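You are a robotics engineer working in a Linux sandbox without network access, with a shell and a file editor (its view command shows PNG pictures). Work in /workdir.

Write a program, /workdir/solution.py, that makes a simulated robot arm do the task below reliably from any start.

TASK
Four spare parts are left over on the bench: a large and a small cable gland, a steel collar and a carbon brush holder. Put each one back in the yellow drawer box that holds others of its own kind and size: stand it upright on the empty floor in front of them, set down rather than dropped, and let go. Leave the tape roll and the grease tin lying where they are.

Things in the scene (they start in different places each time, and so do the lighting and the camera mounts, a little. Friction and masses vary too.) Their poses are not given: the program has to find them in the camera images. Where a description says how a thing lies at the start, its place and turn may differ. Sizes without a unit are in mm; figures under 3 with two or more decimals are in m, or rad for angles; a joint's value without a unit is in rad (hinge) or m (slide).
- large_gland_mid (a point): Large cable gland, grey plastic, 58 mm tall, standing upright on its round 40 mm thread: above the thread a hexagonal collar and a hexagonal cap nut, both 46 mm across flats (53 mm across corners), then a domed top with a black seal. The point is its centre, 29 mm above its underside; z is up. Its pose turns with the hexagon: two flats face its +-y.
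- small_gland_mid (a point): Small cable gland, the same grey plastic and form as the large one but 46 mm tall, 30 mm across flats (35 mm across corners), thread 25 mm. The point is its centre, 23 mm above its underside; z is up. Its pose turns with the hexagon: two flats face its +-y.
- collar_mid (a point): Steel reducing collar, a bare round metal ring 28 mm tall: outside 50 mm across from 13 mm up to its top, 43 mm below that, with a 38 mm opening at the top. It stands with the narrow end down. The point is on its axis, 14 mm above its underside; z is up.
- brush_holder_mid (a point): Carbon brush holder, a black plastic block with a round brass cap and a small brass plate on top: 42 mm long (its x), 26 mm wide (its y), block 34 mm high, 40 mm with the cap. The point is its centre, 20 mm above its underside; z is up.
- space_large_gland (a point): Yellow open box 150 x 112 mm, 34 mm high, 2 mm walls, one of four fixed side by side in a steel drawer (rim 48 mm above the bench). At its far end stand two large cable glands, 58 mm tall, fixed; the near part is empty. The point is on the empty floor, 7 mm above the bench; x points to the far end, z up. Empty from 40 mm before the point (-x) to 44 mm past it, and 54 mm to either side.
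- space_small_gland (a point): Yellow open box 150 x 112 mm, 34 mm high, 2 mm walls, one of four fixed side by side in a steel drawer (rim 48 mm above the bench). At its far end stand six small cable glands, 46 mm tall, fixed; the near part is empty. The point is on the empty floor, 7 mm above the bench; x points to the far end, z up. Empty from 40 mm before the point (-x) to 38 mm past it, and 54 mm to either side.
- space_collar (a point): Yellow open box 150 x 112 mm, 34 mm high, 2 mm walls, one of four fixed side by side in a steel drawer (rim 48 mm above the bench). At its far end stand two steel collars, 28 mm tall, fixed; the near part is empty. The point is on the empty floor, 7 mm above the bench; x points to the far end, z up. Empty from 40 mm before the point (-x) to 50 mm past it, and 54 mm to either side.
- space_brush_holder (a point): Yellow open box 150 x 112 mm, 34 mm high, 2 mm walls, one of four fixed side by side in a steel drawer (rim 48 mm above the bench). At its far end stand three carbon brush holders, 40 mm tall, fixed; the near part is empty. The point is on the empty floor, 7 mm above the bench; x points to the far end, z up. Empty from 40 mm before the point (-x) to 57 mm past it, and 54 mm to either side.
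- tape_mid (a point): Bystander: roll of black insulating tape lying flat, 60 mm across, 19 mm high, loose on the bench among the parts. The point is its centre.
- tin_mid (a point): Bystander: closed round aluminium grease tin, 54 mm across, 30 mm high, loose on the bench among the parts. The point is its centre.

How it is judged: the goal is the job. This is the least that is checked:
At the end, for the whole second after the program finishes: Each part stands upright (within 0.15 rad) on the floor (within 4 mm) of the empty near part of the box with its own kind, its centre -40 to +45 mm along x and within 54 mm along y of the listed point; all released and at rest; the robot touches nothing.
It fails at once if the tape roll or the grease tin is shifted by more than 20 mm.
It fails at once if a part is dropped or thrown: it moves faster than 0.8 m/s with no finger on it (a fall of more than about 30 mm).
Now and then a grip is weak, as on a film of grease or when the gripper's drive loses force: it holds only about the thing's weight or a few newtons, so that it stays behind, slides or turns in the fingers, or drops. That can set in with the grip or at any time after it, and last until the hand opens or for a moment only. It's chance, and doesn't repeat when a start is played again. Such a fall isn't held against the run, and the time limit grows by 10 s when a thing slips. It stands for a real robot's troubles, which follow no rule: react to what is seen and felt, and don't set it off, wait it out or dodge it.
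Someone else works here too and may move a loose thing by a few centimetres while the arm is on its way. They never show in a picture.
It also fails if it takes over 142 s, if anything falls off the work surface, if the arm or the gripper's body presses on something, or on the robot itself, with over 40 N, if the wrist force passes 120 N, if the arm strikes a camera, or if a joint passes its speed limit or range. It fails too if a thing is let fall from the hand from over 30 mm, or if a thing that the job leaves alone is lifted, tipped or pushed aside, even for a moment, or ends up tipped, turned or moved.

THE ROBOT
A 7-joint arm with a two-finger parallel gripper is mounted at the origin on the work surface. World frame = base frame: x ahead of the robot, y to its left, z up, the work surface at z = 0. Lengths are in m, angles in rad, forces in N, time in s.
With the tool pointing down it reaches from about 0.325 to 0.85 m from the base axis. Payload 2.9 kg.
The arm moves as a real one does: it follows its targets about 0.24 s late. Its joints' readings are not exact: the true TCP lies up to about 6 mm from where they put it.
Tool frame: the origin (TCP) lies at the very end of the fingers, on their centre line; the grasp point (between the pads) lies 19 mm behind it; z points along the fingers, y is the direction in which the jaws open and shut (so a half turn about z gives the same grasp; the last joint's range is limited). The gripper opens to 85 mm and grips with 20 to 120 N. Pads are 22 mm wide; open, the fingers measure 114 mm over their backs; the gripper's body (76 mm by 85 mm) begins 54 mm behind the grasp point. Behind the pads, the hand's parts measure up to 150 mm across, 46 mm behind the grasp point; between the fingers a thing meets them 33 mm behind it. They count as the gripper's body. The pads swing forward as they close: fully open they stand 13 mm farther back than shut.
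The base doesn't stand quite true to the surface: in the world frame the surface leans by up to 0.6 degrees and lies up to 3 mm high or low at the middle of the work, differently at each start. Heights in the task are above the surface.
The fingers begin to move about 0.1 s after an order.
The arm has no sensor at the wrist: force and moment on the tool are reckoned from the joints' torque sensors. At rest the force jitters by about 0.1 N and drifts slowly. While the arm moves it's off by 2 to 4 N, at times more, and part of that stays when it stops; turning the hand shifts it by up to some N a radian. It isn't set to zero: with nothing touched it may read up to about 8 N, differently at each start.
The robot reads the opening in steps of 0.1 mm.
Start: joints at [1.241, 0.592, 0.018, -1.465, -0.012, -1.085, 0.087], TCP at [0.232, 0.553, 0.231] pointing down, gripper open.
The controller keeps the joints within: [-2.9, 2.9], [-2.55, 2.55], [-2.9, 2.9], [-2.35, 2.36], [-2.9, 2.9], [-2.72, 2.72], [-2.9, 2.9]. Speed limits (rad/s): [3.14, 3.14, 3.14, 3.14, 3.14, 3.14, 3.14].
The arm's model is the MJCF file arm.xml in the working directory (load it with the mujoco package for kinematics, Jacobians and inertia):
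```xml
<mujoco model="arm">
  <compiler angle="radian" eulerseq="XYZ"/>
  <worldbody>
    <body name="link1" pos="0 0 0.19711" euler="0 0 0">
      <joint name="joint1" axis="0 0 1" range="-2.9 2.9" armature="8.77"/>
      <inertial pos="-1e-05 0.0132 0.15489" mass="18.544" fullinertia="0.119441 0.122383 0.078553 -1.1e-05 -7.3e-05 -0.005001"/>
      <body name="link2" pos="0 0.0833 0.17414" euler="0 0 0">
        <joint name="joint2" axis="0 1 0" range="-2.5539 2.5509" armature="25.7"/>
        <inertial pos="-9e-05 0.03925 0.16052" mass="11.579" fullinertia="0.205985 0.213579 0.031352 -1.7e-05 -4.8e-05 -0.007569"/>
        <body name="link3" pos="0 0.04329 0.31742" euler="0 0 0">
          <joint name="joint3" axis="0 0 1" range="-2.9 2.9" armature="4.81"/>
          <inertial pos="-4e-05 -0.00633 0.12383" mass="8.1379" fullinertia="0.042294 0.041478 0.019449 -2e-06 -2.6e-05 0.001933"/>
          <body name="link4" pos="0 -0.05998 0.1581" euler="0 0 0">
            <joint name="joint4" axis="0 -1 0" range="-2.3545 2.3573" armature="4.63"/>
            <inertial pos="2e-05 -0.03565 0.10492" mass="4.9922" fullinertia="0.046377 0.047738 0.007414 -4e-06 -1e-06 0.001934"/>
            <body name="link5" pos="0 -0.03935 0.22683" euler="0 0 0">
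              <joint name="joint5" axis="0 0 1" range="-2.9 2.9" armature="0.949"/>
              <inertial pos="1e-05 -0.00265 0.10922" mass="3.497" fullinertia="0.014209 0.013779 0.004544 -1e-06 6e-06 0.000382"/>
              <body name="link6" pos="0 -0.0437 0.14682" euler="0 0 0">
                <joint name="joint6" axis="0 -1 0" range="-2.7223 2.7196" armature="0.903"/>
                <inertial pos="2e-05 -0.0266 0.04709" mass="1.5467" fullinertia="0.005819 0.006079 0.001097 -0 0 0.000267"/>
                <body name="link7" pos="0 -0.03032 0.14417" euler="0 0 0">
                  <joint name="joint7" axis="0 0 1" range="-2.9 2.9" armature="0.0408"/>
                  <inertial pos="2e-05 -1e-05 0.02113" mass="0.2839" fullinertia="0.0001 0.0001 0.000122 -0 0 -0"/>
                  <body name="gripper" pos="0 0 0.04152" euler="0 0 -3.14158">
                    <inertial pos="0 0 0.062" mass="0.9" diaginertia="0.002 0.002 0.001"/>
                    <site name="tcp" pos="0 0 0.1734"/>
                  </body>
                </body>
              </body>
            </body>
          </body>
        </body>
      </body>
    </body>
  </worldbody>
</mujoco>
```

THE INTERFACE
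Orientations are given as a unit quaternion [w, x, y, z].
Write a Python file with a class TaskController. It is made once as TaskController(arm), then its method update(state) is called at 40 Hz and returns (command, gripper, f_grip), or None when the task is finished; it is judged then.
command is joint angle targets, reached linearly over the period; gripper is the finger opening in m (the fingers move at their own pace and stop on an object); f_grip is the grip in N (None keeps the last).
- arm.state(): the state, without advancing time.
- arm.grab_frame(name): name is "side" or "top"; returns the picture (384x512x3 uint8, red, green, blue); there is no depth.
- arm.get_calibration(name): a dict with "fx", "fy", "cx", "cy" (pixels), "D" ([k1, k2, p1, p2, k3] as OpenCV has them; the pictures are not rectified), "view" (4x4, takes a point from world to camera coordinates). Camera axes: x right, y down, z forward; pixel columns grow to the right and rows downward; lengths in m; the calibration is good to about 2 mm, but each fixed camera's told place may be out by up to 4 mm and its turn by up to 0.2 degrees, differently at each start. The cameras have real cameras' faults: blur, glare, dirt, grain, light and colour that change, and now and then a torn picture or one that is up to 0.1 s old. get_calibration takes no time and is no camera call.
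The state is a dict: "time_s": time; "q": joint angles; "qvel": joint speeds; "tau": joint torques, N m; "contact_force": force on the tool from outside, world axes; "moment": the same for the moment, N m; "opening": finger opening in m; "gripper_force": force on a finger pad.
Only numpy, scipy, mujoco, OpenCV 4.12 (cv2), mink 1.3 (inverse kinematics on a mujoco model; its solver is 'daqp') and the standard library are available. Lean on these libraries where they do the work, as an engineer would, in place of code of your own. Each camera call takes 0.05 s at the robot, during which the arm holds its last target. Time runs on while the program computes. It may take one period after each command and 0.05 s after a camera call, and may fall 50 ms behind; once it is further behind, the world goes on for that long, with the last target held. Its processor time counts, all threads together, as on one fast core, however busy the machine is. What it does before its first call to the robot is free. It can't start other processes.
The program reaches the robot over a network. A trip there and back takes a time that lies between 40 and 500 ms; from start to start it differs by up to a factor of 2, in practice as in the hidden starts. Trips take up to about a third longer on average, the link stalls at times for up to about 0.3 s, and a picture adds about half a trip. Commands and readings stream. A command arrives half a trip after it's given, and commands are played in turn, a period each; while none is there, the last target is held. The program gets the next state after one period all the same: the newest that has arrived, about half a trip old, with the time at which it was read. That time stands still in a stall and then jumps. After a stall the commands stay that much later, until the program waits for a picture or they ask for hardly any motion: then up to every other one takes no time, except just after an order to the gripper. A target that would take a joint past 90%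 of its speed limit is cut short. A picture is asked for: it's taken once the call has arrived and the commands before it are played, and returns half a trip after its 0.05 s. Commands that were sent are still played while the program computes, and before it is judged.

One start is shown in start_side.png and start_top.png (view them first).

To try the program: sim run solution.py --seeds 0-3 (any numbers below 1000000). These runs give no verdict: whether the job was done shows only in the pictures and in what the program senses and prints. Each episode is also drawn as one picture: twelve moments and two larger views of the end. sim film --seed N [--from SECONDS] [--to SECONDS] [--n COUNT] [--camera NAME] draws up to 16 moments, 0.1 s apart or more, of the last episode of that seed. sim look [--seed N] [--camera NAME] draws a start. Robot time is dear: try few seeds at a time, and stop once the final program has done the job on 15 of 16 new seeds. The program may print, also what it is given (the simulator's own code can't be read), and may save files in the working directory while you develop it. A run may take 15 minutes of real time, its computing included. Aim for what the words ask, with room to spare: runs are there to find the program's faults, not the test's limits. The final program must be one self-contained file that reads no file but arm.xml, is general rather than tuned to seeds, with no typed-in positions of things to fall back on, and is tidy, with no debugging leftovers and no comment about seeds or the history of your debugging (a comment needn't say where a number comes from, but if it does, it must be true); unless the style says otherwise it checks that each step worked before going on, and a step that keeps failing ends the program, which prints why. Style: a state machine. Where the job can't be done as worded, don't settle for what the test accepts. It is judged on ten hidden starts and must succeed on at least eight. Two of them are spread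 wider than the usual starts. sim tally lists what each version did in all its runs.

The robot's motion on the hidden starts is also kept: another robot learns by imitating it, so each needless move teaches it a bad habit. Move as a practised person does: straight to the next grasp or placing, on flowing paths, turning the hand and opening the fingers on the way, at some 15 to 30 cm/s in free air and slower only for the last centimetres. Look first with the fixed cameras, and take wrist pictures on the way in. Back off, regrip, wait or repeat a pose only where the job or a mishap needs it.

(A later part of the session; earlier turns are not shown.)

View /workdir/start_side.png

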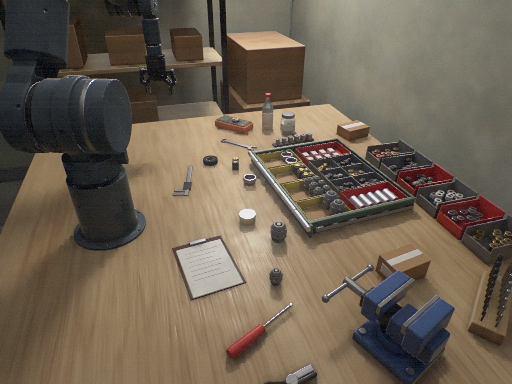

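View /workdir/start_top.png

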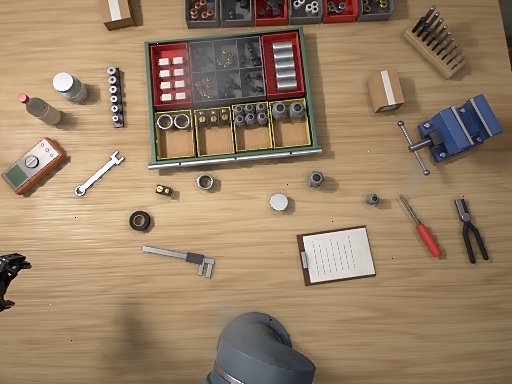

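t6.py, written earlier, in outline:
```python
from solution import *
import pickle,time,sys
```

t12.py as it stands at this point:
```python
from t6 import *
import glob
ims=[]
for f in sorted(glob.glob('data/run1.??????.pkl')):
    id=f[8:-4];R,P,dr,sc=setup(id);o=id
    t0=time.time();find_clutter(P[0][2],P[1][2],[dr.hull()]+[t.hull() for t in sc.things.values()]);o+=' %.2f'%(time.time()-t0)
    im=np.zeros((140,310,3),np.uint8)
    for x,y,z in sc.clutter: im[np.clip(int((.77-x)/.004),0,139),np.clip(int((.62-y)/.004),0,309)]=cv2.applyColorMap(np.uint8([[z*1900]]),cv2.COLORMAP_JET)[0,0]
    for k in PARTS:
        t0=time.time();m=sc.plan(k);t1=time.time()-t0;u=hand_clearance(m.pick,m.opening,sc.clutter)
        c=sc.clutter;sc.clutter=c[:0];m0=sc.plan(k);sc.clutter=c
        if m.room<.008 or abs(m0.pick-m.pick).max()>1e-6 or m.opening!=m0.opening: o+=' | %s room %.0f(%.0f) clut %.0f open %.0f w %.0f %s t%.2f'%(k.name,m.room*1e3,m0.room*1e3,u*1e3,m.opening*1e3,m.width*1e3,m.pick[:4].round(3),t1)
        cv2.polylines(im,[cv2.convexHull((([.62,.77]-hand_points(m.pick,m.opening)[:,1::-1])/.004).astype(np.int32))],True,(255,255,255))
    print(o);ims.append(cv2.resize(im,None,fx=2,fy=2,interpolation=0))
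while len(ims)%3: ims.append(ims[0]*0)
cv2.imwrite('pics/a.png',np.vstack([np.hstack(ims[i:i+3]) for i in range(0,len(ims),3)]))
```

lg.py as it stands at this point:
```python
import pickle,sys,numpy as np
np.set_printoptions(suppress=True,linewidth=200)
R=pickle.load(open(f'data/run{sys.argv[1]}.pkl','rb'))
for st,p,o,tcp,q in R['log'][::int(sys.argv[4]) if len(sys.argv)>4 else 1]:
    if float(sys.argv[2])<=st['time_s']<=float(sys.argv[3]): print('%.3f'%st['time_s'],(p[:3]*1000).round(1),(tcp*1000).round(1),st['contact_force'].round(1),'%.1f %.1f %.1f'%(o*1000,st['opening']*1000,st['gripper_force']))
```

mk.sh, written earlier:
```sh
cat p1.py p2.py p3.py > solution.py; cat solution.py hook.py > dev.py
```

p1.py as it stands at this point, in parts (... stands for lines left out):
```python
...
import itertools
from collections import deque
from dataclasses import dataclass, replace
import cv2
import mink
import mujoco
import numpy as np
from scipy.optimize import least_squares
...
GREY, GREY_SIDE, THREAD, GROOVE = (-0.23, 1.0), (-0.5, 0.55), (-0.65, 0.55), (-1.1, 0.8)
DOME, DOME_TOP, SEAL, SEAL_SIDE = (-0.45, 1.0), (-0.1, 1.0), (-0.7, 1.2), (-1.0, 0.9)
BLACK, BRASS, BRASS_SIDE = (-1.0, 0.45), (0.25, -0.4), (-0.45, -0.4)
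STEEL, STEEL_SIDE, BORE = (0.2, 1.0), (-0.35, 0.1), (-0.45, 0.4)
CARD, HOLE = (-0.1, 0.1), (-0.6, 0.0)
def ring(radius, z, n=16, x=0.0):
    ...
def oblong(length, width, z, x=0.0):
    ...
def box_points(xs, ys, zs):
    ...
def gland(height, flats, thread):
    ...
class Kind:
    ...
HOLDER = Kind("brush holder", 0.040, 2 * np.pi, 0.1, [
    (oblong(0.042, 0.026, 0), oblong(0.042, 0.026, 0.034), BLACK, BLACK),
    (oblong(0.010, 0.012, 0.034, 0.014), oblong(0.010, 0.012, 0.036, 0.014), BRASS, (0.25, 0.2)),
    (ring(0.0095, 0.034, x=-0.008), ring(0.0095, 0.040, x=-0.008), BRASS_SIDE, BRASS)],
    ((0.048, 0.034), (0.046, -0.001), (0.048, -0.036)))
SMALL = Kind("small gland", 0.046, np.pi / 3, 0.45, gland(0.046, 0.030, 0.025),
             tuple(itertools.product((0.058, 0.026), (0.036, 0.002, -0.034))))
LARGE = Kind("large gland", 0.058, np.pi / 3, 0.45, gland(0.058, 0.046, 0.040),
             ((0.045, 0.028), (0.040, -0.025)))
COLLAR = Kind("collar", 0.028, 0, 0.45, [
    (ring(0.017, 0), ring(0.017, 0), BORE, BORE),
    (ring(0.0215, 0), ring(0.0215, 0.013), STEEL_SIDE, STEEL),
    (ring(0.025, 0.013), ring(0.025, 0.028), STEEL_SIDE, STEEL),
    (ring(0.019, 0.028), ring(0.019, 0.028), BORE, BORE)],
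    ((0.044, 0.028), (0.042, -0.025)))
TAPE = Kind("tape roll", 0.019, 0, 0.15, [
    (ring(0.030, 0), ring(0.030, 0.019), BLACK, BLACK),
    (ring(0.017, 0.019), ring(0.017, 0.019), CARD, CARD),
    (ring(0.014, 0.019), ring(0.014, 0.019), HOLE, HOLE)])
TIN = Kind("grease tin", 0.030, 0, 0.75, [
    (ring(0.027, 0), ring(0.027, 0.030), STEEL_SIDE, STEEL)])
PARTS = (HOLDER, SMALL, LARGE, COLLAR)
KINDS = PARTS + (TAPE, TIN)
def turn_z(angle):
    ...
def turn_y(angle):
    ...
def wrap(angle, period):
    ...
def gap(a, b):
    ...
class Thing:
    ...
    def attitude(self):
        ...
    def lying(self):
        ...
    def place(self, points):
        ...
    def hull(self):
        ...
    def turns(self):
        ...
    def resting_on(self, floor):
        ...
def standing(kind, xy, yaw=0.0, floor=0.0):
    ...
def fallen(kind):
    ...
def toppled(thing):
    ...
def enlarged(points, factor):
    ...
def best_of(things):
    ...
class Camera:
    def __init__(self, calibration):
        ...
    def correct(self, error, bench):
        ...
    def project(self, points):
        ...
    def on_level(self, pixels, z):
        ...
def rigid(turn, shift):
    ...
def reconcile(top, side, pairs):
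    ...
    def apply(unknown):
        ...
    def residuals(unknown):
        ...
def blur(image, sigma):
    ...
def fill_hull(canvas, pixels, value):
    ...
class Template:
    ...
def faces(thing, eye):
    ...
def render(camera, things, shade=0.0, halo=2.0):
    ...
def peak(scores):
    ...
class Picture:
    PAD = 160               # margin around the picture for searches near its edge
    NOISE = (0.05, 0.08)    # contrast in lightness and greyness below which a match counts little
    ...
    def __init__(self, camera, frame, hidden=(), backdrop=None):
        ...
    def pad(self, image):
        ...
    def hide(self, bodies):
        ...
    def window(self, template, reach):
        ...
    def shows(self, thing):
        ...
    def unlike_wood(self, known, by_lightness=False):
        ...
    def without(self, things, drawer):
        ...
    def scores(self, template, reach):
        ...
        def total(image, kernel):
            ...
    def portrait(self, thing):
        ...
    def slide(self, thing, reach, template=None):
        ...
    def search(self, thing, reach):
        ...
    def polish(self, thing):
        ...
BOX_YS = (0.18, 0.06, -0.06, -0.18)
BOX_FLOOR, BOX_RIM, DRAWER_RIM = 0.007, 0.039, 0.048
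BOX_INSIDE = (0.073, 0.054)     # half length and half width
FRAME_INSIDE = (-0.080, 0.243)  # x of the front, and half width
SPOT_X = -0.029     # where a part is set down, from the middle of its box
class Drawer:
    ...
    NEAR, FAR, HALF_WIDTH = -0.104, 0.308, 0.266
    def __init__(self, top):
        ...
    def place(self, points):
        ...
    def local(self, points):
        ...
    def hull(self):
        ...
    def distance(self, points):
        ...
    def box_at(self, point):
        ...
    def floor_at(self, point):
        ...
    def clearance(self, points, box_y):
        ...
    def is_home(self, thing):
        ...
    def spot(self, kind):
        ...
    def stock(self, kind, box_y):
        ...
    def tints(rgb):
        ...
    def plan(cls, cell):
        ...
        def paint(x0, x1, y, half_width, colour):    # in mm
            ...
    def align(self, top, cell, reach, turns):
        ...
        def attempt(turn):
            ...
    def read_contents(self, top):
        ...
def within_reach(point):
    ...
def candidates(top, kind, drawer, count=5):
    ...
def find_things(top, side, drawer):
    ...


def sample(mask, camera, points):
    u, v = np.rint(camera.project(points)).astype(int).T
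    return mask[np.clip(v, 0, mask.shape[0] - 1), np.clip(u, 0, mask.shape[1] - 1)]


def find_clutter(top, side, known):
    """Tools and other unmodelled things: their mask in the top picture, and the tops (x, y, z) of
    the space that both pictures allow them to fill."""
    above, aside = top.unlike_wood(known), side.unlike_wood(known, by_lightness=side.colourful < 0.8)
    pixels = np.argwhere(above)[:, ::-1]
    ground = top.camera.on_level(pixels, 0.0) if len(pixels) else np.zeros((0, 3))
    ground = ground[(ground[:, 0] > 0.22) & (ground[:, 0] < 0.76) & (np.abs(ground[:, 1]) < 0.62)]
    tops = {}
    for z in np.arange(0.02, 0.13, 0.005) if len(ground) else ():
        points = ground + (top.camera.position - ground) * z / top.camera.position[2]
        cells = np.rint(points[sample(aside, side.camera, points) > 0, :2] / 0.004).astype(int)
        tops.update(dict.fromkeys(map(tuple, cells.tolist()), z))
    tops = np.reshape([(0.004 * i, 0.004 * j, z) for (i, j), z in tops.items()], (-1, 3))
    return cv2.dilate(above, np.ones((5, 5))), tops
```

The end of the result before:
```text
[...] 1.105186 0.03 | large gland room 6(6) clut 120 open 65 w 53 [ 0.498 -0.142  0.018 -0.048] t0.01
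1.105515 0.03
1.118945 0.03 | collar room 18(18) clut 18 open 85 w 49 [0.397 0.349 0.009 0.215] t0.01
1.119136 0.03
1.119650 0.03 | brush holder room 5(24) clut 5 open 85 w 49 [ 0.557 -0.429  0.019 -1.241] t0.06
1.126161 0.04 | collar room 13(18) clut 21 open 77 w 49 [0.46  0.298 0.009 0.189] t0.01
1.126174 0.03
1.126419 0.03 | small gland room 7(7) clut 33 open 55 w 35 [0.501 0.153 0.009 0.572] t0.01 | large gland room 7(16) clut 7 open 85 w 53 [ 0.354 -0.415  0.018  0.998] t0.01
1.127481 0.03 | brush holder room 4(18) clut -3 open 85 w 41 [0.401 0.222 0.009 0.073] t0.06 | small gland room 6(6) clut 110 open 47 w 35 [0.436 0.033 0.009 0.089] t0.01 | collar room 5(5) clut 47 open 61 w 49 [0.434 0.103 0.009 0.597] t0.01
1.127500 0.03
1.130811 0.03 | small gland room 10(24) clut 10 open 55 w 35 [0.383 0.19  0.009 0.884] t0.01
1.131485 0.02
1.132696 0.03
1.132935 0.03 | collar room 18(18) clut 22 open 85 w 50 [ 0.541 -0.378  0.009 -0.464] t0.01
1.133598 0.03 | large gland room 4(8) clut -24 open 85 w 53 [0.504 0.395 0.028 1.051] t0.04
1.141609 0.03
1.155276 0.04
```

```bash
cd /workdir && cat > t13.py <<'E'
from t6 import *
import glob
for f in sorted(glob.glob('data/run1.??????.pkl')):
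    id=f[8:-4];R,P,dr,sc=setup(id);top,side=P[0][2],P[1][2]
    known=[enlarged(dr.hull(),1.04)]+[enlarged(t.hull(),1.3) for t in sc.things.values()]
    above,aside=top.unlike_wood(known),side.unlike_wood(known,by_lightness=side.colourful<.8)
    n,lab=cv2.connectedComponents(above);print(id,round(side.colourful,2))
    wide=cv2.dilate(aside,np.ones((3,3)))
    for i in range(1,n):
        px=np.argwhere(lab==i)[:,::-1];g=top.camera.on_level(px,0.)
        g=g[(g[:,0]>.22)&(g[:,0]<.76)&(abs(g[:,1])<.62)]
        if len(g)<15: continue
        zs=np.arange(0.005,.13,.01)
        pr=[sample(wide,side.camera,g+(top.camera.position-g)*z/top.camera.position[2]).mean() for z in zs]
        print('   %4d'%len(g),g.mean(0)[:2].round(2),' '.join('%3d'%(100*p) for p in pr))
E
OMP_NUM_THREADS=1 python3 t13.py | head -150
```

```text
1.105186 1.0
    216 [0.72 0.42]  90  67  27  33  27   3   8  31  40  37  34  38  61
     90 [ 0.74 -0.46] 100  97 100  80  56  82  75  22   0   0   0   0   0
   1038 [ 0.61 -0.57]  62  63  60  56  55  57  65  69  56  47  50  56  51
    391 [0.47 0.49]  90  88  27   0   0   0   0   0   7  53  67  66  65
     42 [ 0.46 -0.44]  40 100   2   0   0   0   0   0   0   0   0   0   0
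    270 [ 0.35 -0.5 ]  93  82  41   2   0   0   0   0   0   0   0   0   2
    440 [ 0.29 -0.33]  87  70  49  33  25  19  17  15  16  17  17  24  37
    360 [ 0.28 -0.17]  90  80  36  10   0   0   0   0   0   0   0   0   0
    647 [0.27 0.2 ]  99  97  83  66  50  37  26  18  11   6   2   0   0
1.105515 1.0
    210 [0.72 0.42]   0   0   7  35  34   4   0  11  24  26  29  30  30
    146 [ 0.73 -0.46]  98  90  90  85  69  63  73  36   1   0   0   0   0
   1333 [ 0.61 -0.57]  58  59  58  56  52  52  61  73  63  51  53  57  50
     32 [0.6  0.61] 100 100 100 100 100 100 100  93  53   0   0   0   0
    148 [0.58 0.6 ]  92 100 100 100 100 100  98  95  89  76  12   0   0
    367 [0.47 0.45]  97  95  37   1   0   0   0   0   0   0   6  54  76
     93 [ 0.38 -0.51]  19  73   0   0   0   0   0   0   0   0   0   0   0
    519 [ 0.29 -0.33]  82  64  43  29  19  11   5   0   0   0   0   0   0
    462 [ 0.28 -0.18]   0   0   0   0   0   0   0   0   0   0   0   0   0
    329 [ 0.28 -0.53]  80  75  36   0   0   0   0   0   0   0   0   0   9
    598 [0.26 0.2 ] 100  96  81  64  48  36  25  18  11   6   2   0   0
1.118945 0.49
     63 [ 0.74 -0.46] 100 100  96  73  61  95  74   6   0   0   0  14  55
   1161 [ 0.61 -0.57]  64  65  64  58  55  59  70  64  52  48  55  52  40
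     43 [0.7  0.41] 100  93  69  32  13  25  23  18   0   0  16  25  25
    138 [0.59 0.6 ] 100 100 100 100  94  67  34  40  42  76  99 100  94
    115 [0.45 0.48]  80  37  28   0   0   0   0   0  32  79  73  67  66
    350 [ 0.28 -0.34]  11   8   9  12  13  11  10   8   3   4   8  16  31
    296 [ 0.28 -0.55] 100  86  42   2   0   0   0   0   0   0   0   0   0
     25 [ 0.31 -0.17]   8  80  72   4   0   0   0   0   0   0   0   0   0
    523 [0.27 0.2 ]  87  89  81  62  50  36  25  16  10   5   1   0   0
    159 [ 0.25 -0.16]  66  40   4   0   0   0   0   0   0   0   0   0   0
1.119136 1.0
    213 [0.72 0.42]  91  61  24  36  20   0   0   0   0   0  22  28  24
    122 [ 0.73 -0.45]  99  92  84  53  17  40  81  40   1   0   0   0   0
   1260 [ 0.61 -0.57]  44  44  40  37  37  39  46  63  65  48  46  51  51
    213 [0.59 0.6 ] 100 100 100  95  91  96  86  80  76  39   0   0   0
     23 [0.6  0.61] 100 100  78 100 100 100 100  78   0   0   0   0   0
    423 [0.54 0.51]  99  82  46  32  38  57  76  91 100 100 100  98  89
     17 [ 0.4  -0.62] 100  94   0   0   0   0   0   0   0   0  17  58   0
    302 [ 0.32 -0.52]  76  98  57  17   0   0   0   0   0   0   0   0   0
    494 [ 0.29 -0.33]  78  60  43  29  20  14  11  11  11  12  16  29  45
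    429 [ 0.28 -0.17]  95  89  51  14   1   0   0   0   0   0   0   0   0
    614 [0.27 0.21]  99  91  81  66  53  41  31  22  15   9   4   1   0
1.119650 0.34
    220 [0.72 0.42] 100  93  82  54  20  25  30  26   8  19   8   0   0
     88 [ 0.74 -0.45] 100 100  93  39  43  96  75  15   0   0   0   0   0
   1294 [ 0.61 -0.57]  57  58  57  57  59  59  71  72  59  51  52  56  46
    248 [0.58 0.6 ] 100 100 100 100  99  83  44  43  30  18  80  99  68
    408 [0.51 0.5 ]  73  27   9   0   0  36  91 100 100 100  99  75  33
     52 [ 0.44 -0.47]  42 100   1   0   0   0   0   0   0   0   0   0   0
     21 [ 0.4  -0.62] 100  19   0   0   0   0   0   0   0   0   0   4  95
    305 [ 0.35 -0.52] 100  77  39   3   0   0   0   0   0   0   0   0   0
    458 [ 0.29 -0.33]   8   0   0   0   0   0   0   0   0   0   0   3  10
    391 [ 0.28 -0.17]  25  21   2   0   0   0   0   0   0   0   0   0   0
    545 [0.26 0.2 ]  16   7   4   0   0   0   0   0   0   0   0   0   0
1.126161 1.0
    196 [0.73 0.42]  55  47   9   0   0   0   0   0   0   0   3  15  21
     86 [ 0.74 -0.46] 100 100  91  45  20  61  86  39   0   0   0   0   0
   1233 [ 0.62 -0.57]  63  62  59  57  55  56  62  74  63  49  48  52  47
    164 [0.59 0.6 ]  98 100 100 100 100 100  96  92  82  56   4   0   0
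     26 [0.61 0.61] 100 100 100 100 100 100 100  84  30   0   0   0   0
    443 [0.52 0.45] 100  99  70  20   0   0   0   4  26  68  91 100 100
     78 [ 0.4  -0.53]  26 100   3   0   0   0   0   0   0   0   0   0   0
    563 [ 0.29 -0.33]  82  61  42  28  18  12   8   7   8  12  16  24  37
    248 [ 0.29 -0.55]  81  75  34   0   0   0   0   0   0   0   0   0   0
    476 [ 0.28 -0.18]  76  88  55  20   4   0   0   0   0   0   0   0   0
    621 [0.27 0.2 ]  99  89  72  53  41  30  20  14   8   4   1   0   0
1.126174 1.0
    208 [0.72 0.42] 100  91  59  57  28   0   0   0   0   5  24  29  34
    135 [ 0.73 -0.45] 100  96  96  86  59  56  65  24   0   0   0   0   0
   1338 [ 0.61 -0.57]  58  59  56  57  55  54  64  72  56  49  53  57  48
    176 [0.59 0.6 ]  99 100 100 100  97  71  75  84  75  33   0   0   1
     15 [0.6  0.61] 100 100 100 100   0  80 100  80   0   0   0   0   0
    338 [0.51 0.5 ]  93  80  30   1   2  18  42  72  93  95  94  99  95
     89 [ 0.38 -0.47]  49  57   0   0   0   0   0   0   0   0   0   0   0
     27 [ 0.4  -0.62] 100  11   0   0   0   0   0   0   0   0   0   0  22
    172 [ 0.32 -0.33] 100 100  83  55  33  13   8  16  19  16  11   6   4
    412 [ 0.28 -0.17]  76  82  41   9   1   0   0   0   0   0   0   0   0
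    281 [ 0.28 -0.49]  86  80  46   2   0   0   0   0   0  11  38  57  39
    548 [0.26 0.2 ]  98  91  78  58  44  31  21  14   8   3   0   0   0
    118 [ 0.23 -0.34]  24  11   0   0   0   0   0   0   0   0   2  30  77
1.126419 1.0
    234 [0.72 0.42]  67  41  25  42  21   0   0   0   0   0   9  24  22
    107 [ 0.74 -0.46] 100 100  98  81  50  38  12   0   0   0   0   0   0
   1193 [ 0.61 -0.57]  56  57  54  50  49  54  61  71  70  57  59  63  61
     29 [0.61 0.61] 100 100 100 100 100 100  96  41   3   0   0   0   0
    130 [0.58 0.6 ] 100 100 100 100 100 100  98  94  88  44   0   0   0
    384 [0.49 0.51]  99  86  28   2   0   1  14  51  74  80  78  73  69
     26 [ 0.38 -0.48]  19 100   0   0   0   0   0   0   0   0   0   0   0
    304 [ 0.31 -0.51]  85  99  64  21   0   0   0   0   0   0   0  13  45
    249 [ 0.32 -0.32]  66  42  20   6   0   2   8  15  22  25  22  15  10
    459 [ 0.28 -0.18]  55  53  32  14   4   0   0   0   0   0   0   0   0
    571 [0.27 0.2 ] 100  92  80  61  45  32  20  12   6   2   0   0   0
    199 [ 0.24 -0.34]  67  31  13   2   0   0   0   0   0   0   4  13  18
1.127481 1.0
     93 [ 0.74 -0.45] 100 100  87  51  47  83  67   8   0   0   0   0   0
   1262 [ 0.61 -0.57]  49  49  43  38  36  41  57  68  59  50  52  59  53
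     55 [0.74 0.42]   0   0   0   0   0   0   0   0   0   0  27  54  41
     55 [0.71 0.42]   0   0   0   0   0   0   0   0   0   0   0  40  63
     16 [0.6  0.61] 100 100 100 100 100 100 100  56   0   0   0   0   0
    102 [0.58 0.6 ] 100 100 100 100 100 100 100 100 100  41   0   0   0
    400 [0.51 0.46]  66  50   9   0   0   0   0   7  63  96  98  97  96
     16 [ 0.4  -0.62] 100  81   0   0   0   0   0   0   0   0  37  75   0
    298 [ 0.31 -0.54]  76 100  73  31   0   0   0   0   0   0   0   0   0
    475 [ 0.28 -0.33]  91  72  50  34  24  20  17  16  17  19  24  33  49
    411 [ 0.28 -0.17]  98  95  58  20   4   0   0   0   0   0   0   0   0
    589 [0.27 0.21] 100  95  80  62  47  34  23  14   8   3   0   0   0
1.127500 1.0
    203 [0.72 0.42]  89  55  34  48  20   0   0  16  25  28  28  30  27
     94 [ 0.74 -0.46] 100 100 100  62  34  76  71  20   0   0   0   0   0
   1273 [ 0.61 -0.57]  57  58  58  57  55  56  63  70  61  51  51  55  48
    213 [0.59 0.6 ] 100 100 100 100  88  63  75  79  69  29   0   0   0
    344 [0.49 0.46]  97  78  15   0   0   0   0   0   8  66  86  85  85
     78 [ 0.44 -0.49]  37  92   0   0   0   0   0   0   0   0   0   0   0
    269 [ 0.35 -0.53]  70  99  69  27   0   0   0   0   0   0   0   0   0
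    423 [ 0.28 -0.33]  80  66  43  24  11   3   0   0   0   1  10  20  42
    314 [ 0.27 -0.17]  82  92  42   5   0   0   0   0   0   0   0   0   0
    555 [0.27 0.2 ]  81  72  61  44  38  33  24  17  11   5   1   0   0
1.130811 1.0
    206 [0.72 0.42]   0   0   2  14  17   3   0   0   0   0   8  23  24
    104 [ 0.74 -0.46]  85  38   3   0   0   0   0   0   0   0   0   0   0
   1242 [ 0.61 -0.57]  45  44  36  28  30  33  41  51  45  34  35  37  26
    137 [0.58 0.6 ]   1  17  26  43  51  62  81  87  83  64   2   0   0
     22 [0.6  0.61]  59  86  81  54  13  90 100  59  22   0   0   0   0
    428 [0.47 0.47]  89  80  31   0   0   0   0   0   0   0  15  38  54
    502 [ 0.29 -0.33]  87  66  47  33  24  19  17  16  17  19  25  39  51
    452 [ 0.28 -0.17]  98  92  56  19   4   0   0   0   0   0   0   0   0
    304 [ 0.28 -0.51]  81 100  68  26   0   0   0   0   0   0   2  27  65
    558 [0.27 0.2 ] 100  95  81  62  46  34  23  14   7   3   0   0   0
1.131485 1.0
     60 [ 0.74 -0.46] 100 100 100  56  30  91  98  35   0   0   0   0   0
   1022 [ 0.61 -0.57]  56  58  54  49  52  55  58  63  56  48  48  57  53
     63 [0.37 0.27]   0   0   0   0   0   0   0   0   0   0   0   0   0
     86 [ 0.34 -0.54]  38   9   0   0   0   0   0   0   0   0   0   0   0
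1.132696 1.0
    203 [0.72 0.42]  19  16  27  46  33   4   0   0   0  10  23  25  21
    140 [ 0.73 -0.45] 100  96  97  78  71  83  70  30   0   0   0   0   0
   1274 [ 0.61 -0.57]  71  71  69  70  66  61  69  79  66  49  52  56  52
    143 [0.59 0.6 ]  96 100 100 100  99 100  92  87  82  38   1   2   1
     40 [0.6  0.61] 100 100 100 100 100 100 100  80   5   0   0   0   0
    444 [0.52 0.49]  95  82  30   2   0   1  25  68  95 100  98  87  78
     15 [ 0.43 -0.44]  60 100  13   0   0   0   0   0   0   0   0   0   0
     30 [ 0.39 -0.46]  40 100  13   0   0   0   0   0   0   0   0   0   0
    303 [ 0.31 -0.5 ]  78  72  33   0   0   0   0   0   0   0   4  27  57
    498 [ 0.29 -0.33]  88  67  47  31  20  12   6   2   1   5  10  18  29
    415 [ 0.28 -0.17]  53  65  45  12   2   0   0   0   0   0   0   0   0
    623 [0.27 0.2 ] 100  99  85  70  52  39  27  17  11   5   1   0   0
1.132935 1.0
```

```bash
cd /workdir && python3 - <<'E'
s=open('p1.py').read()
i=s.index('def find_clutter')
s=s[:i]+'''def find_clutter(top, side, known):
    """Tools and other unmodelled things: their mask in the top picture, and the tops (x, y, z) of
    the space that both pictures allow them to fill."""
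    above, aside = top.unlike_wood(known), side.unlike_wood(known, by_lightness=side.colourful < 0.8)
    count, labels = cv2.connectedComponents(above)
    heights, tops = np.arange(0.02, 0.13, 0.005), {}
    for label in range(1, count):
        ground = top.camera.on_level(np.argwhere(labels == label)[:, ::-1], 0.0)
        ground = ground[(ground[:, 0] > 0.22) & (ground[:, 0] < 0.76) & (np.abs(ground[:, 1]) < 0.62)]
        if len(ground) < 12:
            continue
        points = ground + np.multiply.outer(heights / top.camera.position[2], top.camera.position - ground)
        # Heights can be told only where the side camera looks down on them.
        sight = side.camera.position - points
        filled = (sample(aside, side.camera, points) > 0) & (sight[..., 2] > 0.45 * np.hypot(*sight.T[:2]).T)
        # A flat tool's outline meets those of other things here and there; a tall one's agrees as a whole.
        if filled[(heights > 0.05) & (heights < 0.10)].mean(1).max() < 0.3:
            filled[heights > 0.03] = False
        for x, y, z in points[filled]:
            cell = round(x / 0.004), round(y / 0.004)
            tops[cell] = max(z, tops.get(cell, 0))
    tops = np.reshape([(0.004 * i, 0.004 * j, z) for (i, j), z in tops.items()], (-1, 3))
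    return cv2.dilate(above, np.ones((5, 5))), tops
'''
s=s.replace("    u, v = np.rint(camera.project(points)).astype(int).T\n    return mask","    u, v = np.moveaxis(np.rint(camera.project(points)).astype(int), -1, 0)\n    return mask")
open('p1.py','w').write(s)
E
sh mk.sh; python3 -c "
from t6 import *
R,P,dr,sc=setup('1.119650');print(P[1][2].camera.position)"; OMP_NUM_THREADS=1 python3 t12.py
```

View /workdir/pics/a.png

```text
[ 0.18212043 -0.98998339  0.70441165]
1.105186 0.09 | large gland room 6(6) clut 120 open 65 w 53 [ 0.498 -0.142  0.018 -0.048] t0.01
1.105515 0.11
1.118945 0.09
1.119136 0.10
1.119650 0.09 | brush holder room 5(24) clut 5 open 85 w 49 [ 0.557 -0.429  0.019 -1.241] t0.07
1.126161 0.13
1.126174 0.09
1.126419 0.10 | small gland room 7(7) clut 120 open 55 w 35 [0.501 0.153 0.009 0.572] t0.01
1.127481 0.08 | small gland room 6(6) clut 110 open 47 w 35 [0.436 0.033 0.009 0.089] t0.01 | collar room 5(5) clut 83 open 61 w 49 [0.434 0.103 0.009 0.597] t0.01
1.127500 0.11
1.130811 0.08
1.131485 0.06
1.132696 0.11
1.132935 0.08 | collar room 18(18) clut 22 open 85 w 50 [ 0.541 -0.378  0.009 -0.464] t0.01
1.133598 0.10 | large gland room 8(8) clut 149 open 85 w 53 [0.504 0.395 0.018 1.051] t0.01
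1.141609 0.10
1.155276 0.08
```

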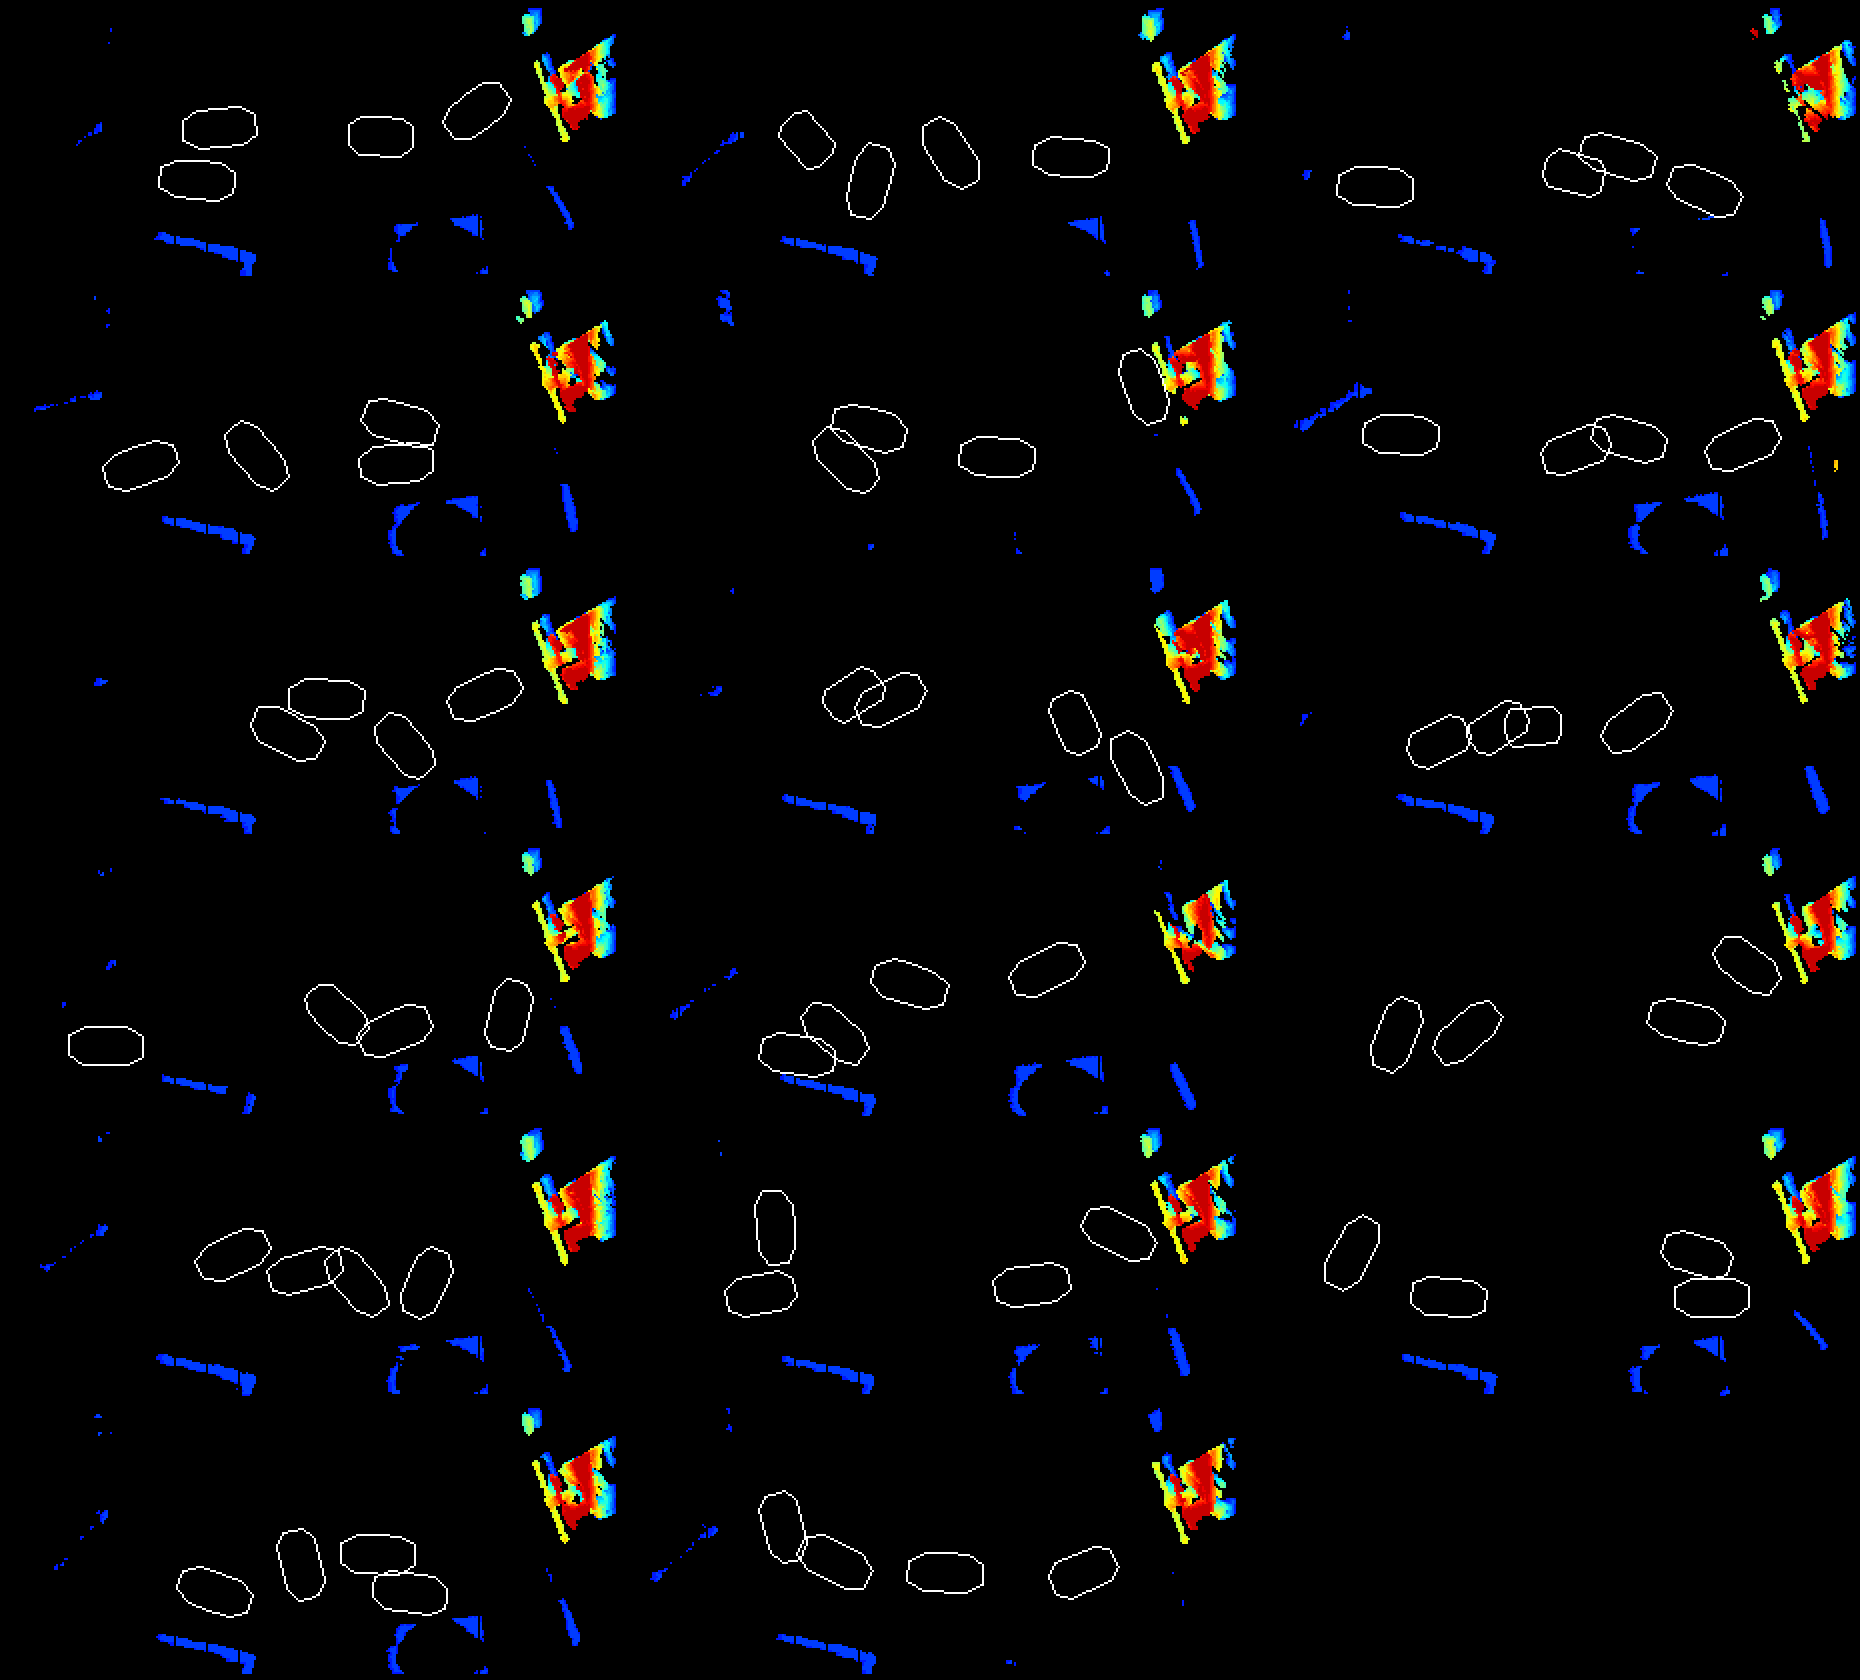

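```bash
cd /workdir && python3 - <<'E'
s=open('p1.py').read()
s=s.replace("count, labels = cv2.connectedComponents(above)\n","_, labels, stats, _ = cv2.connectedComponentsWithStats(above)\n")
s=s.replace("    for label in range(1, count):\n","    for label in 1 + np.flatnonzero(stats[1:, cv2.CC_STAT_AREA] >= 20):\n")
s=s.replace("        if len(ground) < 12:\n","        if not len(ground):\n")
open('p1.py','w').write(s)
E
sh mk.sh; OMP_NUM_THREADS=1 python3 t12.py | cut -c1-120; sim run dev.py --seeds 104
```

```text
1.105186 0.08 | large gland room 6(6) clut 120 open 65 w 53 [ 0.498 -0.142  0.018 -0.048] t0.01
1.105515 0.09
1.118945 0.08
1.119136 0.08
1.119650 0.08 | brush holder room 5(24) clut 5 open 85 w 49 [ 0.557 -0.429  0.019 -1.241] t0.06
1.126161 0.09
1.126174 0.09
1.126419 0.08 | small gland room 7(7) clut 120 open 55 w 35 [0.501 0.153 0.009 0.572] t0.01
1.127481 0.08 | small gland room 6(6) clut 110 open 47 w 35 [0.436 0.033 0.009 0.089] t0.01 | collar room 5(5) clut 83 o
1.127500 0.08
1.130811 0.07
1.131485 0.05
1.132696 0.09
1.132935 0.08 | collar room 18(18) clut 22 open 85 w 50 [ 0.541 -0.378  0.009 -0.464] t0.01
1.133598 0.09 | large gland room 8(8) clut 149 open 85 w 53 [0.504 0.395 0.018 1.051] t0.01
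1.141609 0.09
1.155276 0.08
seed 104: ran (33.97 s, 1.35 s of it while the program computed)
  peaks (forces smoothed over 0.04 s; joint_speed as a share of its limit): {'wrist_N': 53.82, 'joint_speed': 0.42}
  printed:
    id 1.119650
    0.28 scores [0.77, 0.8, 0.81, 0.71, 0.86, 0.9]
    4.99 small gland held 32.7/34.6 room 24 open 83 [ 0.41  0.17  0.01 -0.79  0.  ] -> [ 0.64  0.17  0.02 -0.06  0.  ]
    7.72    down 0.4 
    9.63    placed small gland 0.83 [-0.7  6.3] off [0.  4.5]
    10.91 large gland held 52.0/53.1 room 16 open 85 [ 0.47  0.12  0.02 -0.26  0.  ] -> [ 0.62 -0.19  0.02 -0.06  0.  ]
    13.93    down 1.8 SLIPPED F 77
    15.98    placed large gland 0.81 [ 2.6 -0.7] off [0.  4.5]
    15.98 unseen side tape roll shows 0.37 0.48
    17.35 collar held 48.1/49.9 room 18 open 85 [ 0.42 -0.13  0.01 -0.06  0.  ] -> [ 0.62 -0.07  0.02 -0.06  0.  ]
    21.40    down 4.4 SLIPPED F 76
    24.01    placed collar 0.86 [-0.4  0.6] off [0.  4.5]
    27.42 brush holder held 45.5/48.7 room 5 open 85 [ 0.56 -0.43  0.02 -1.24  0.  ] -> [ 0.63  0.05  0.03 -0.06  0.  ]
    31.22    down 2.2 
    32.54    placed brush holder 0.91 [-1.5  1.5] off [-1.2  4.9]
    Done: all four parts stand in their boxes.
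seed 104 drawn, picture: /workdir/pics/film_38_104.png
1 run
```

View /workdir/pics/film_38_104.png

```bash
cd /workdir && python3 lg.py 1.119650 24 28.5 4 | head -60; awk 'length>120' solution.py
```

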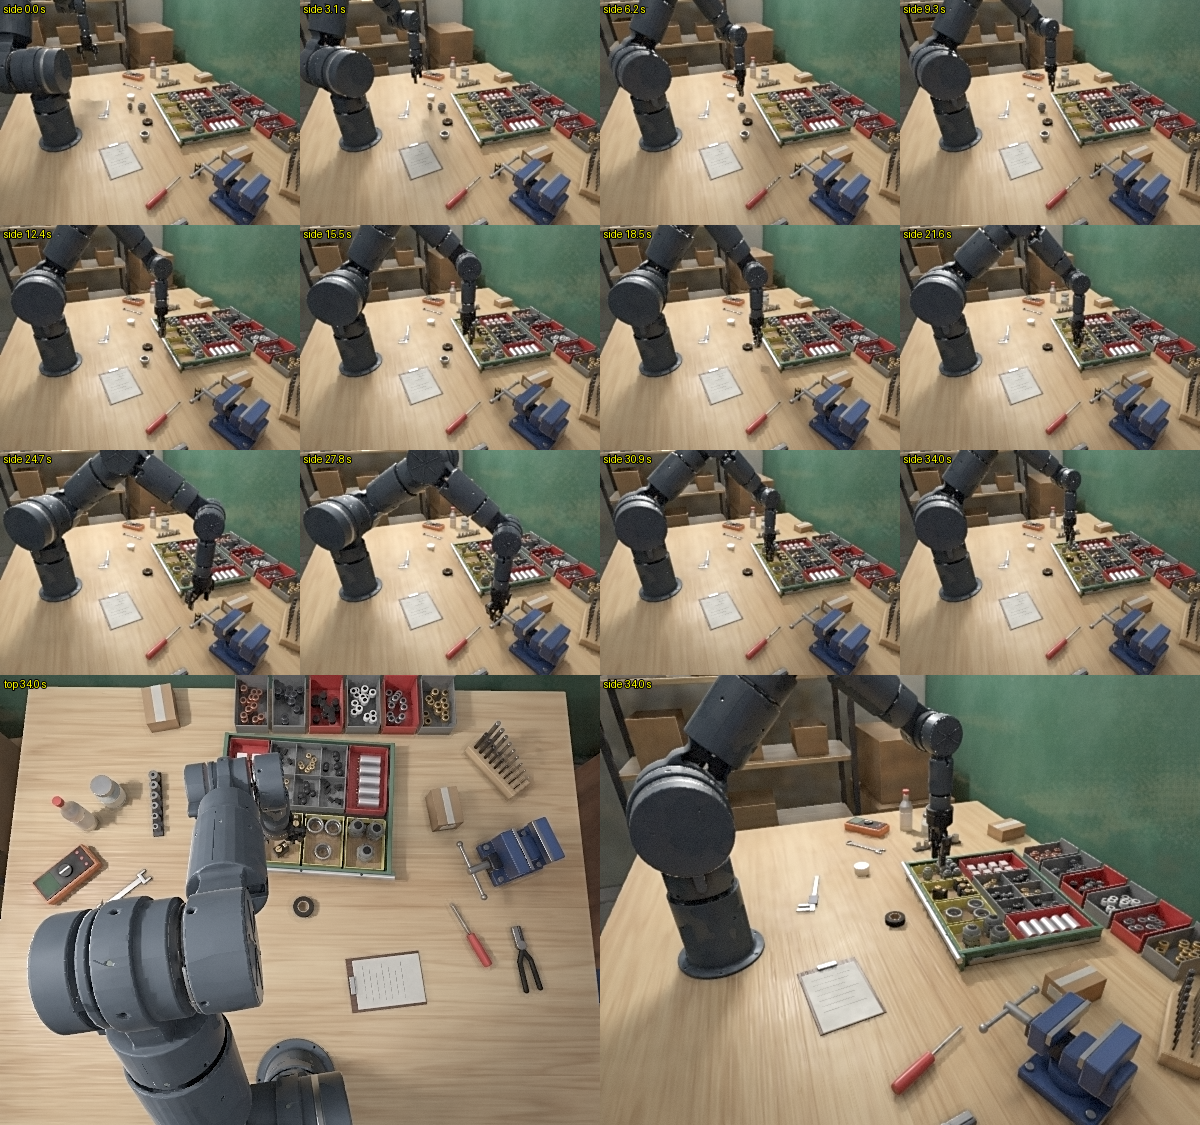

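```text
24.142 [ 557.  -433.    86.9] [ 553.7 -426.3   96.4] [-3.5 -3.5  2.2] 85.0 85.0 0.0
24.242 [ 557.  -433.    83.1] [ 554.4 -428.2   93.2] [-3.1 -3.6  2.6] 85.0 85.0 0.0
24.342 [ 557.  -433.    80.6] [ 556.7 -431.    93.1] [-2.6 -3.7  3.9] 85.0 85.0 0.0
24.442 [ 557.  -433.    78.1] [ 557.6 -432.1   90.1] [-2.1 -2.8  4. ] 85.0 85.0 0.0
24.542 [ 557.  -433.    75.6] [ 557.9 -432.7   86. ] [-1.3 -2.7  3.8] 85.0 85.0 0.0
24.642 [ 557.  -433.    73.1] [ 558.2 -433.2   82.6] [-1.4 -2.7  3.7] 85.0 85.0 0.0
24.742 [ 557.  -433.    70.6] [ 558.7 -433.8   80.2] [-1.4 -3.   3.4] 85.0 85.0 0.0
24.842 [ 557.  -433.    68.1] [ 559.3 -434.3   78. ] [-1.8 -3.2  3.9] 85.0 85.0 0.0
24.942 [ 557.  -433.    65.5] [ 559.7 -434.6   75.8] [-1.5 -3.1  3.6] 85.0 85.0 0.0
25.042 [ 557. -433.   63.] [ 558.7 -433.9   72.6] [-1.8 -2.6  3.7] 85.0 85.0 0.0
25.133 [ 557.  -433.    60.5] [ 557.8 -433.3   69.6] [-2.3 -2.9  3.4] 85.0 85.0 0.0
25.242 [ 557. -433.   58.] [ 557.5 -433.2   66.7] [-2.3 -2.2  3.5] 85.0 85.0 0.0
25.267 [ 557.  -433.    55.5] [ 557.5 -433.2   66.1] [-2.7 -2.2  3.6] 85.0 85.0 0.0
25.442 [ 557. -433.   53.] [ 557.2 -433.    61.7] [-2.7 -2.   3.5] 85.0 85.0 0.0
25.542 [ 557.  -433.    50.5] [ 557.1 -432.9   59.7] [-2.  -1.6  3.4] 85.0 85.0 0.0
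25.642 [ 557. -433.   48.] [ 557.2 -433.    57.9] [-2.  -1.7  3.2] 85.0 85.0 0.0
25.733 [ 557.  -433.    45.5] [ 557.2 -433.    55.9] [-1.9 -1.4  2.9] 85.0 85.0 0.0
25.842 [ 557. -433.   43.] [ 557.1 -432.9   53.2] [-2.  -1.6  2.4] 85.0 85.0 0.0
25.933 [ 557.  -433.    40.5] [ 557.1 -432.9   50.9] [-1.9 -2.1  2.6] 85.0 85.0 0.0
26.042 [ 557. -433.   38.] [ 557.1 -432.9   48.1] [-1.6 -2.3  2.1] 85.0 85.0 0.0
26.142 [ 557.  -433.    35.5] [ 557.1 -432.9   45.7] [-1.7 -2.2  2.2] 85.0 85.0 0.0
26.233 [ 557. -433.   33.] [ 556.9 -433.1   43.4] [-1.7 -2.   2.2] 85.0 85.0 0.0
26.333 [ 557.  -433.    30.5] [ 556.9 -433.3   41. ] [-1.7 -2.1  2.2] 85.0 85.0 0.0
26.442 [ 557. -433.   28.] [ 556.9 -433.2   38.3] [-1.4 -2.   2.2] 85.0 85.0 0.0
26.533 [ 557.  -433.    25.5] [ 556.9 -433.3   36. ] [-1.6 -2.4  2.3] 85.0 85.0 0.0
26.642 [ 557. -433.   23.] [ 556.9 -433.2   33.3] [-1.4 -2.1  2.6] 85.0 85.0 0.0
26.742 [ 557.  -433.    20.5] [ 556.9 -433.3   30.8] [-1.5 -2.7  2.4] 85.0 85.0 0.0
26.833 [ 557. -433.   19.] [ 556.9 -433.2   28.5] [-1.7 -2.7  2.5] 85.0 85.0 0.0
26.942 [ 557. -433.   19.] [ 556.9 -433.3   25.8] [-1.7 -2.7  2.1] 0.0 85.0 0.0
27.042 [ 557. -433.   19.] [ 556.9 -433.2   23.3] [-1.6 -2.6  2.1] 0.0 85.0 0.0
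27.142 [ 557. -433.   19.] [ 556.8 -433.2   21. ] [-1.6 -2.5  1.7] 0.0 82.7 0.0
27.242 [ 557. -433.   19.] [ 556.7 -433.1   19.7] [-1.6 -2.4  2.1] 0.0 69.3 0.0
27.342 [ 557. -433.   19.] [ 556.8 -433.2   19.4] [-1.6 -2.4  2.4] 0.0 54.9 0.0
27.442 [ 557.  -433.    19.9] [ 557.4 -433.6   20.1] [-1.4 -2.2  2.6] 0.0 45.2 35.8
27.542 [ 557.  -433.    25.8] [ 557.3 -433.6   20. ] [-1.3 -1.7  7.8] 0.0 45.2 35.7
27.642 [ 557.  -433.    37.8] [ 557.3 -433.6   19.9] [-1.3 -1.7  8.6] 0.0 45.2 35.8
27.742 [ 557.  -433.    55.9] [ 557.3 -433.6   20. ] [-1.3 -1.8  8.7] 0.0 45.2 35.8
27.842 [ 557.  -432.8   78.3] [ 557.3 -433.6   19.9] [-1.3 -1.6  8.6] 0.0 45.2 35.8
27.933 [ 557.8 -427.6   95.2] [ 557.3 -433.5   20.1] [-0.7 -3.6  0.9] 0.0 45.2 35.8
28.042 [ 559.5 -416.1  104.8] [ 553.3 -430.5   28.5] [-2.1 -2.1  0.2] 0.0 45.2 35.8
28.142 [ 562.2 -397.4  108. ] [ 552.6 -430.4   49.2] [-2.6 -2.1  1.2] 0.0 45.2 35.8
28.242 [ 565.9 -372.4  108. ] [ 554.  -431.4   72.9] [-3.1 -1.8  2. ] 0.0 45.2 35.8
28.342 [ 570.  -344.6  108. ] [ 556.7 -430.5   92.3] [-4.8 -3.9  1.8] 0.0 45.2 35.8
28.442 [ 574.1 -316.9  108. ] [ 564.6 -418.6  104.4] [-1.6 -3.3  2.5] 0.0 45.2 35.8
```

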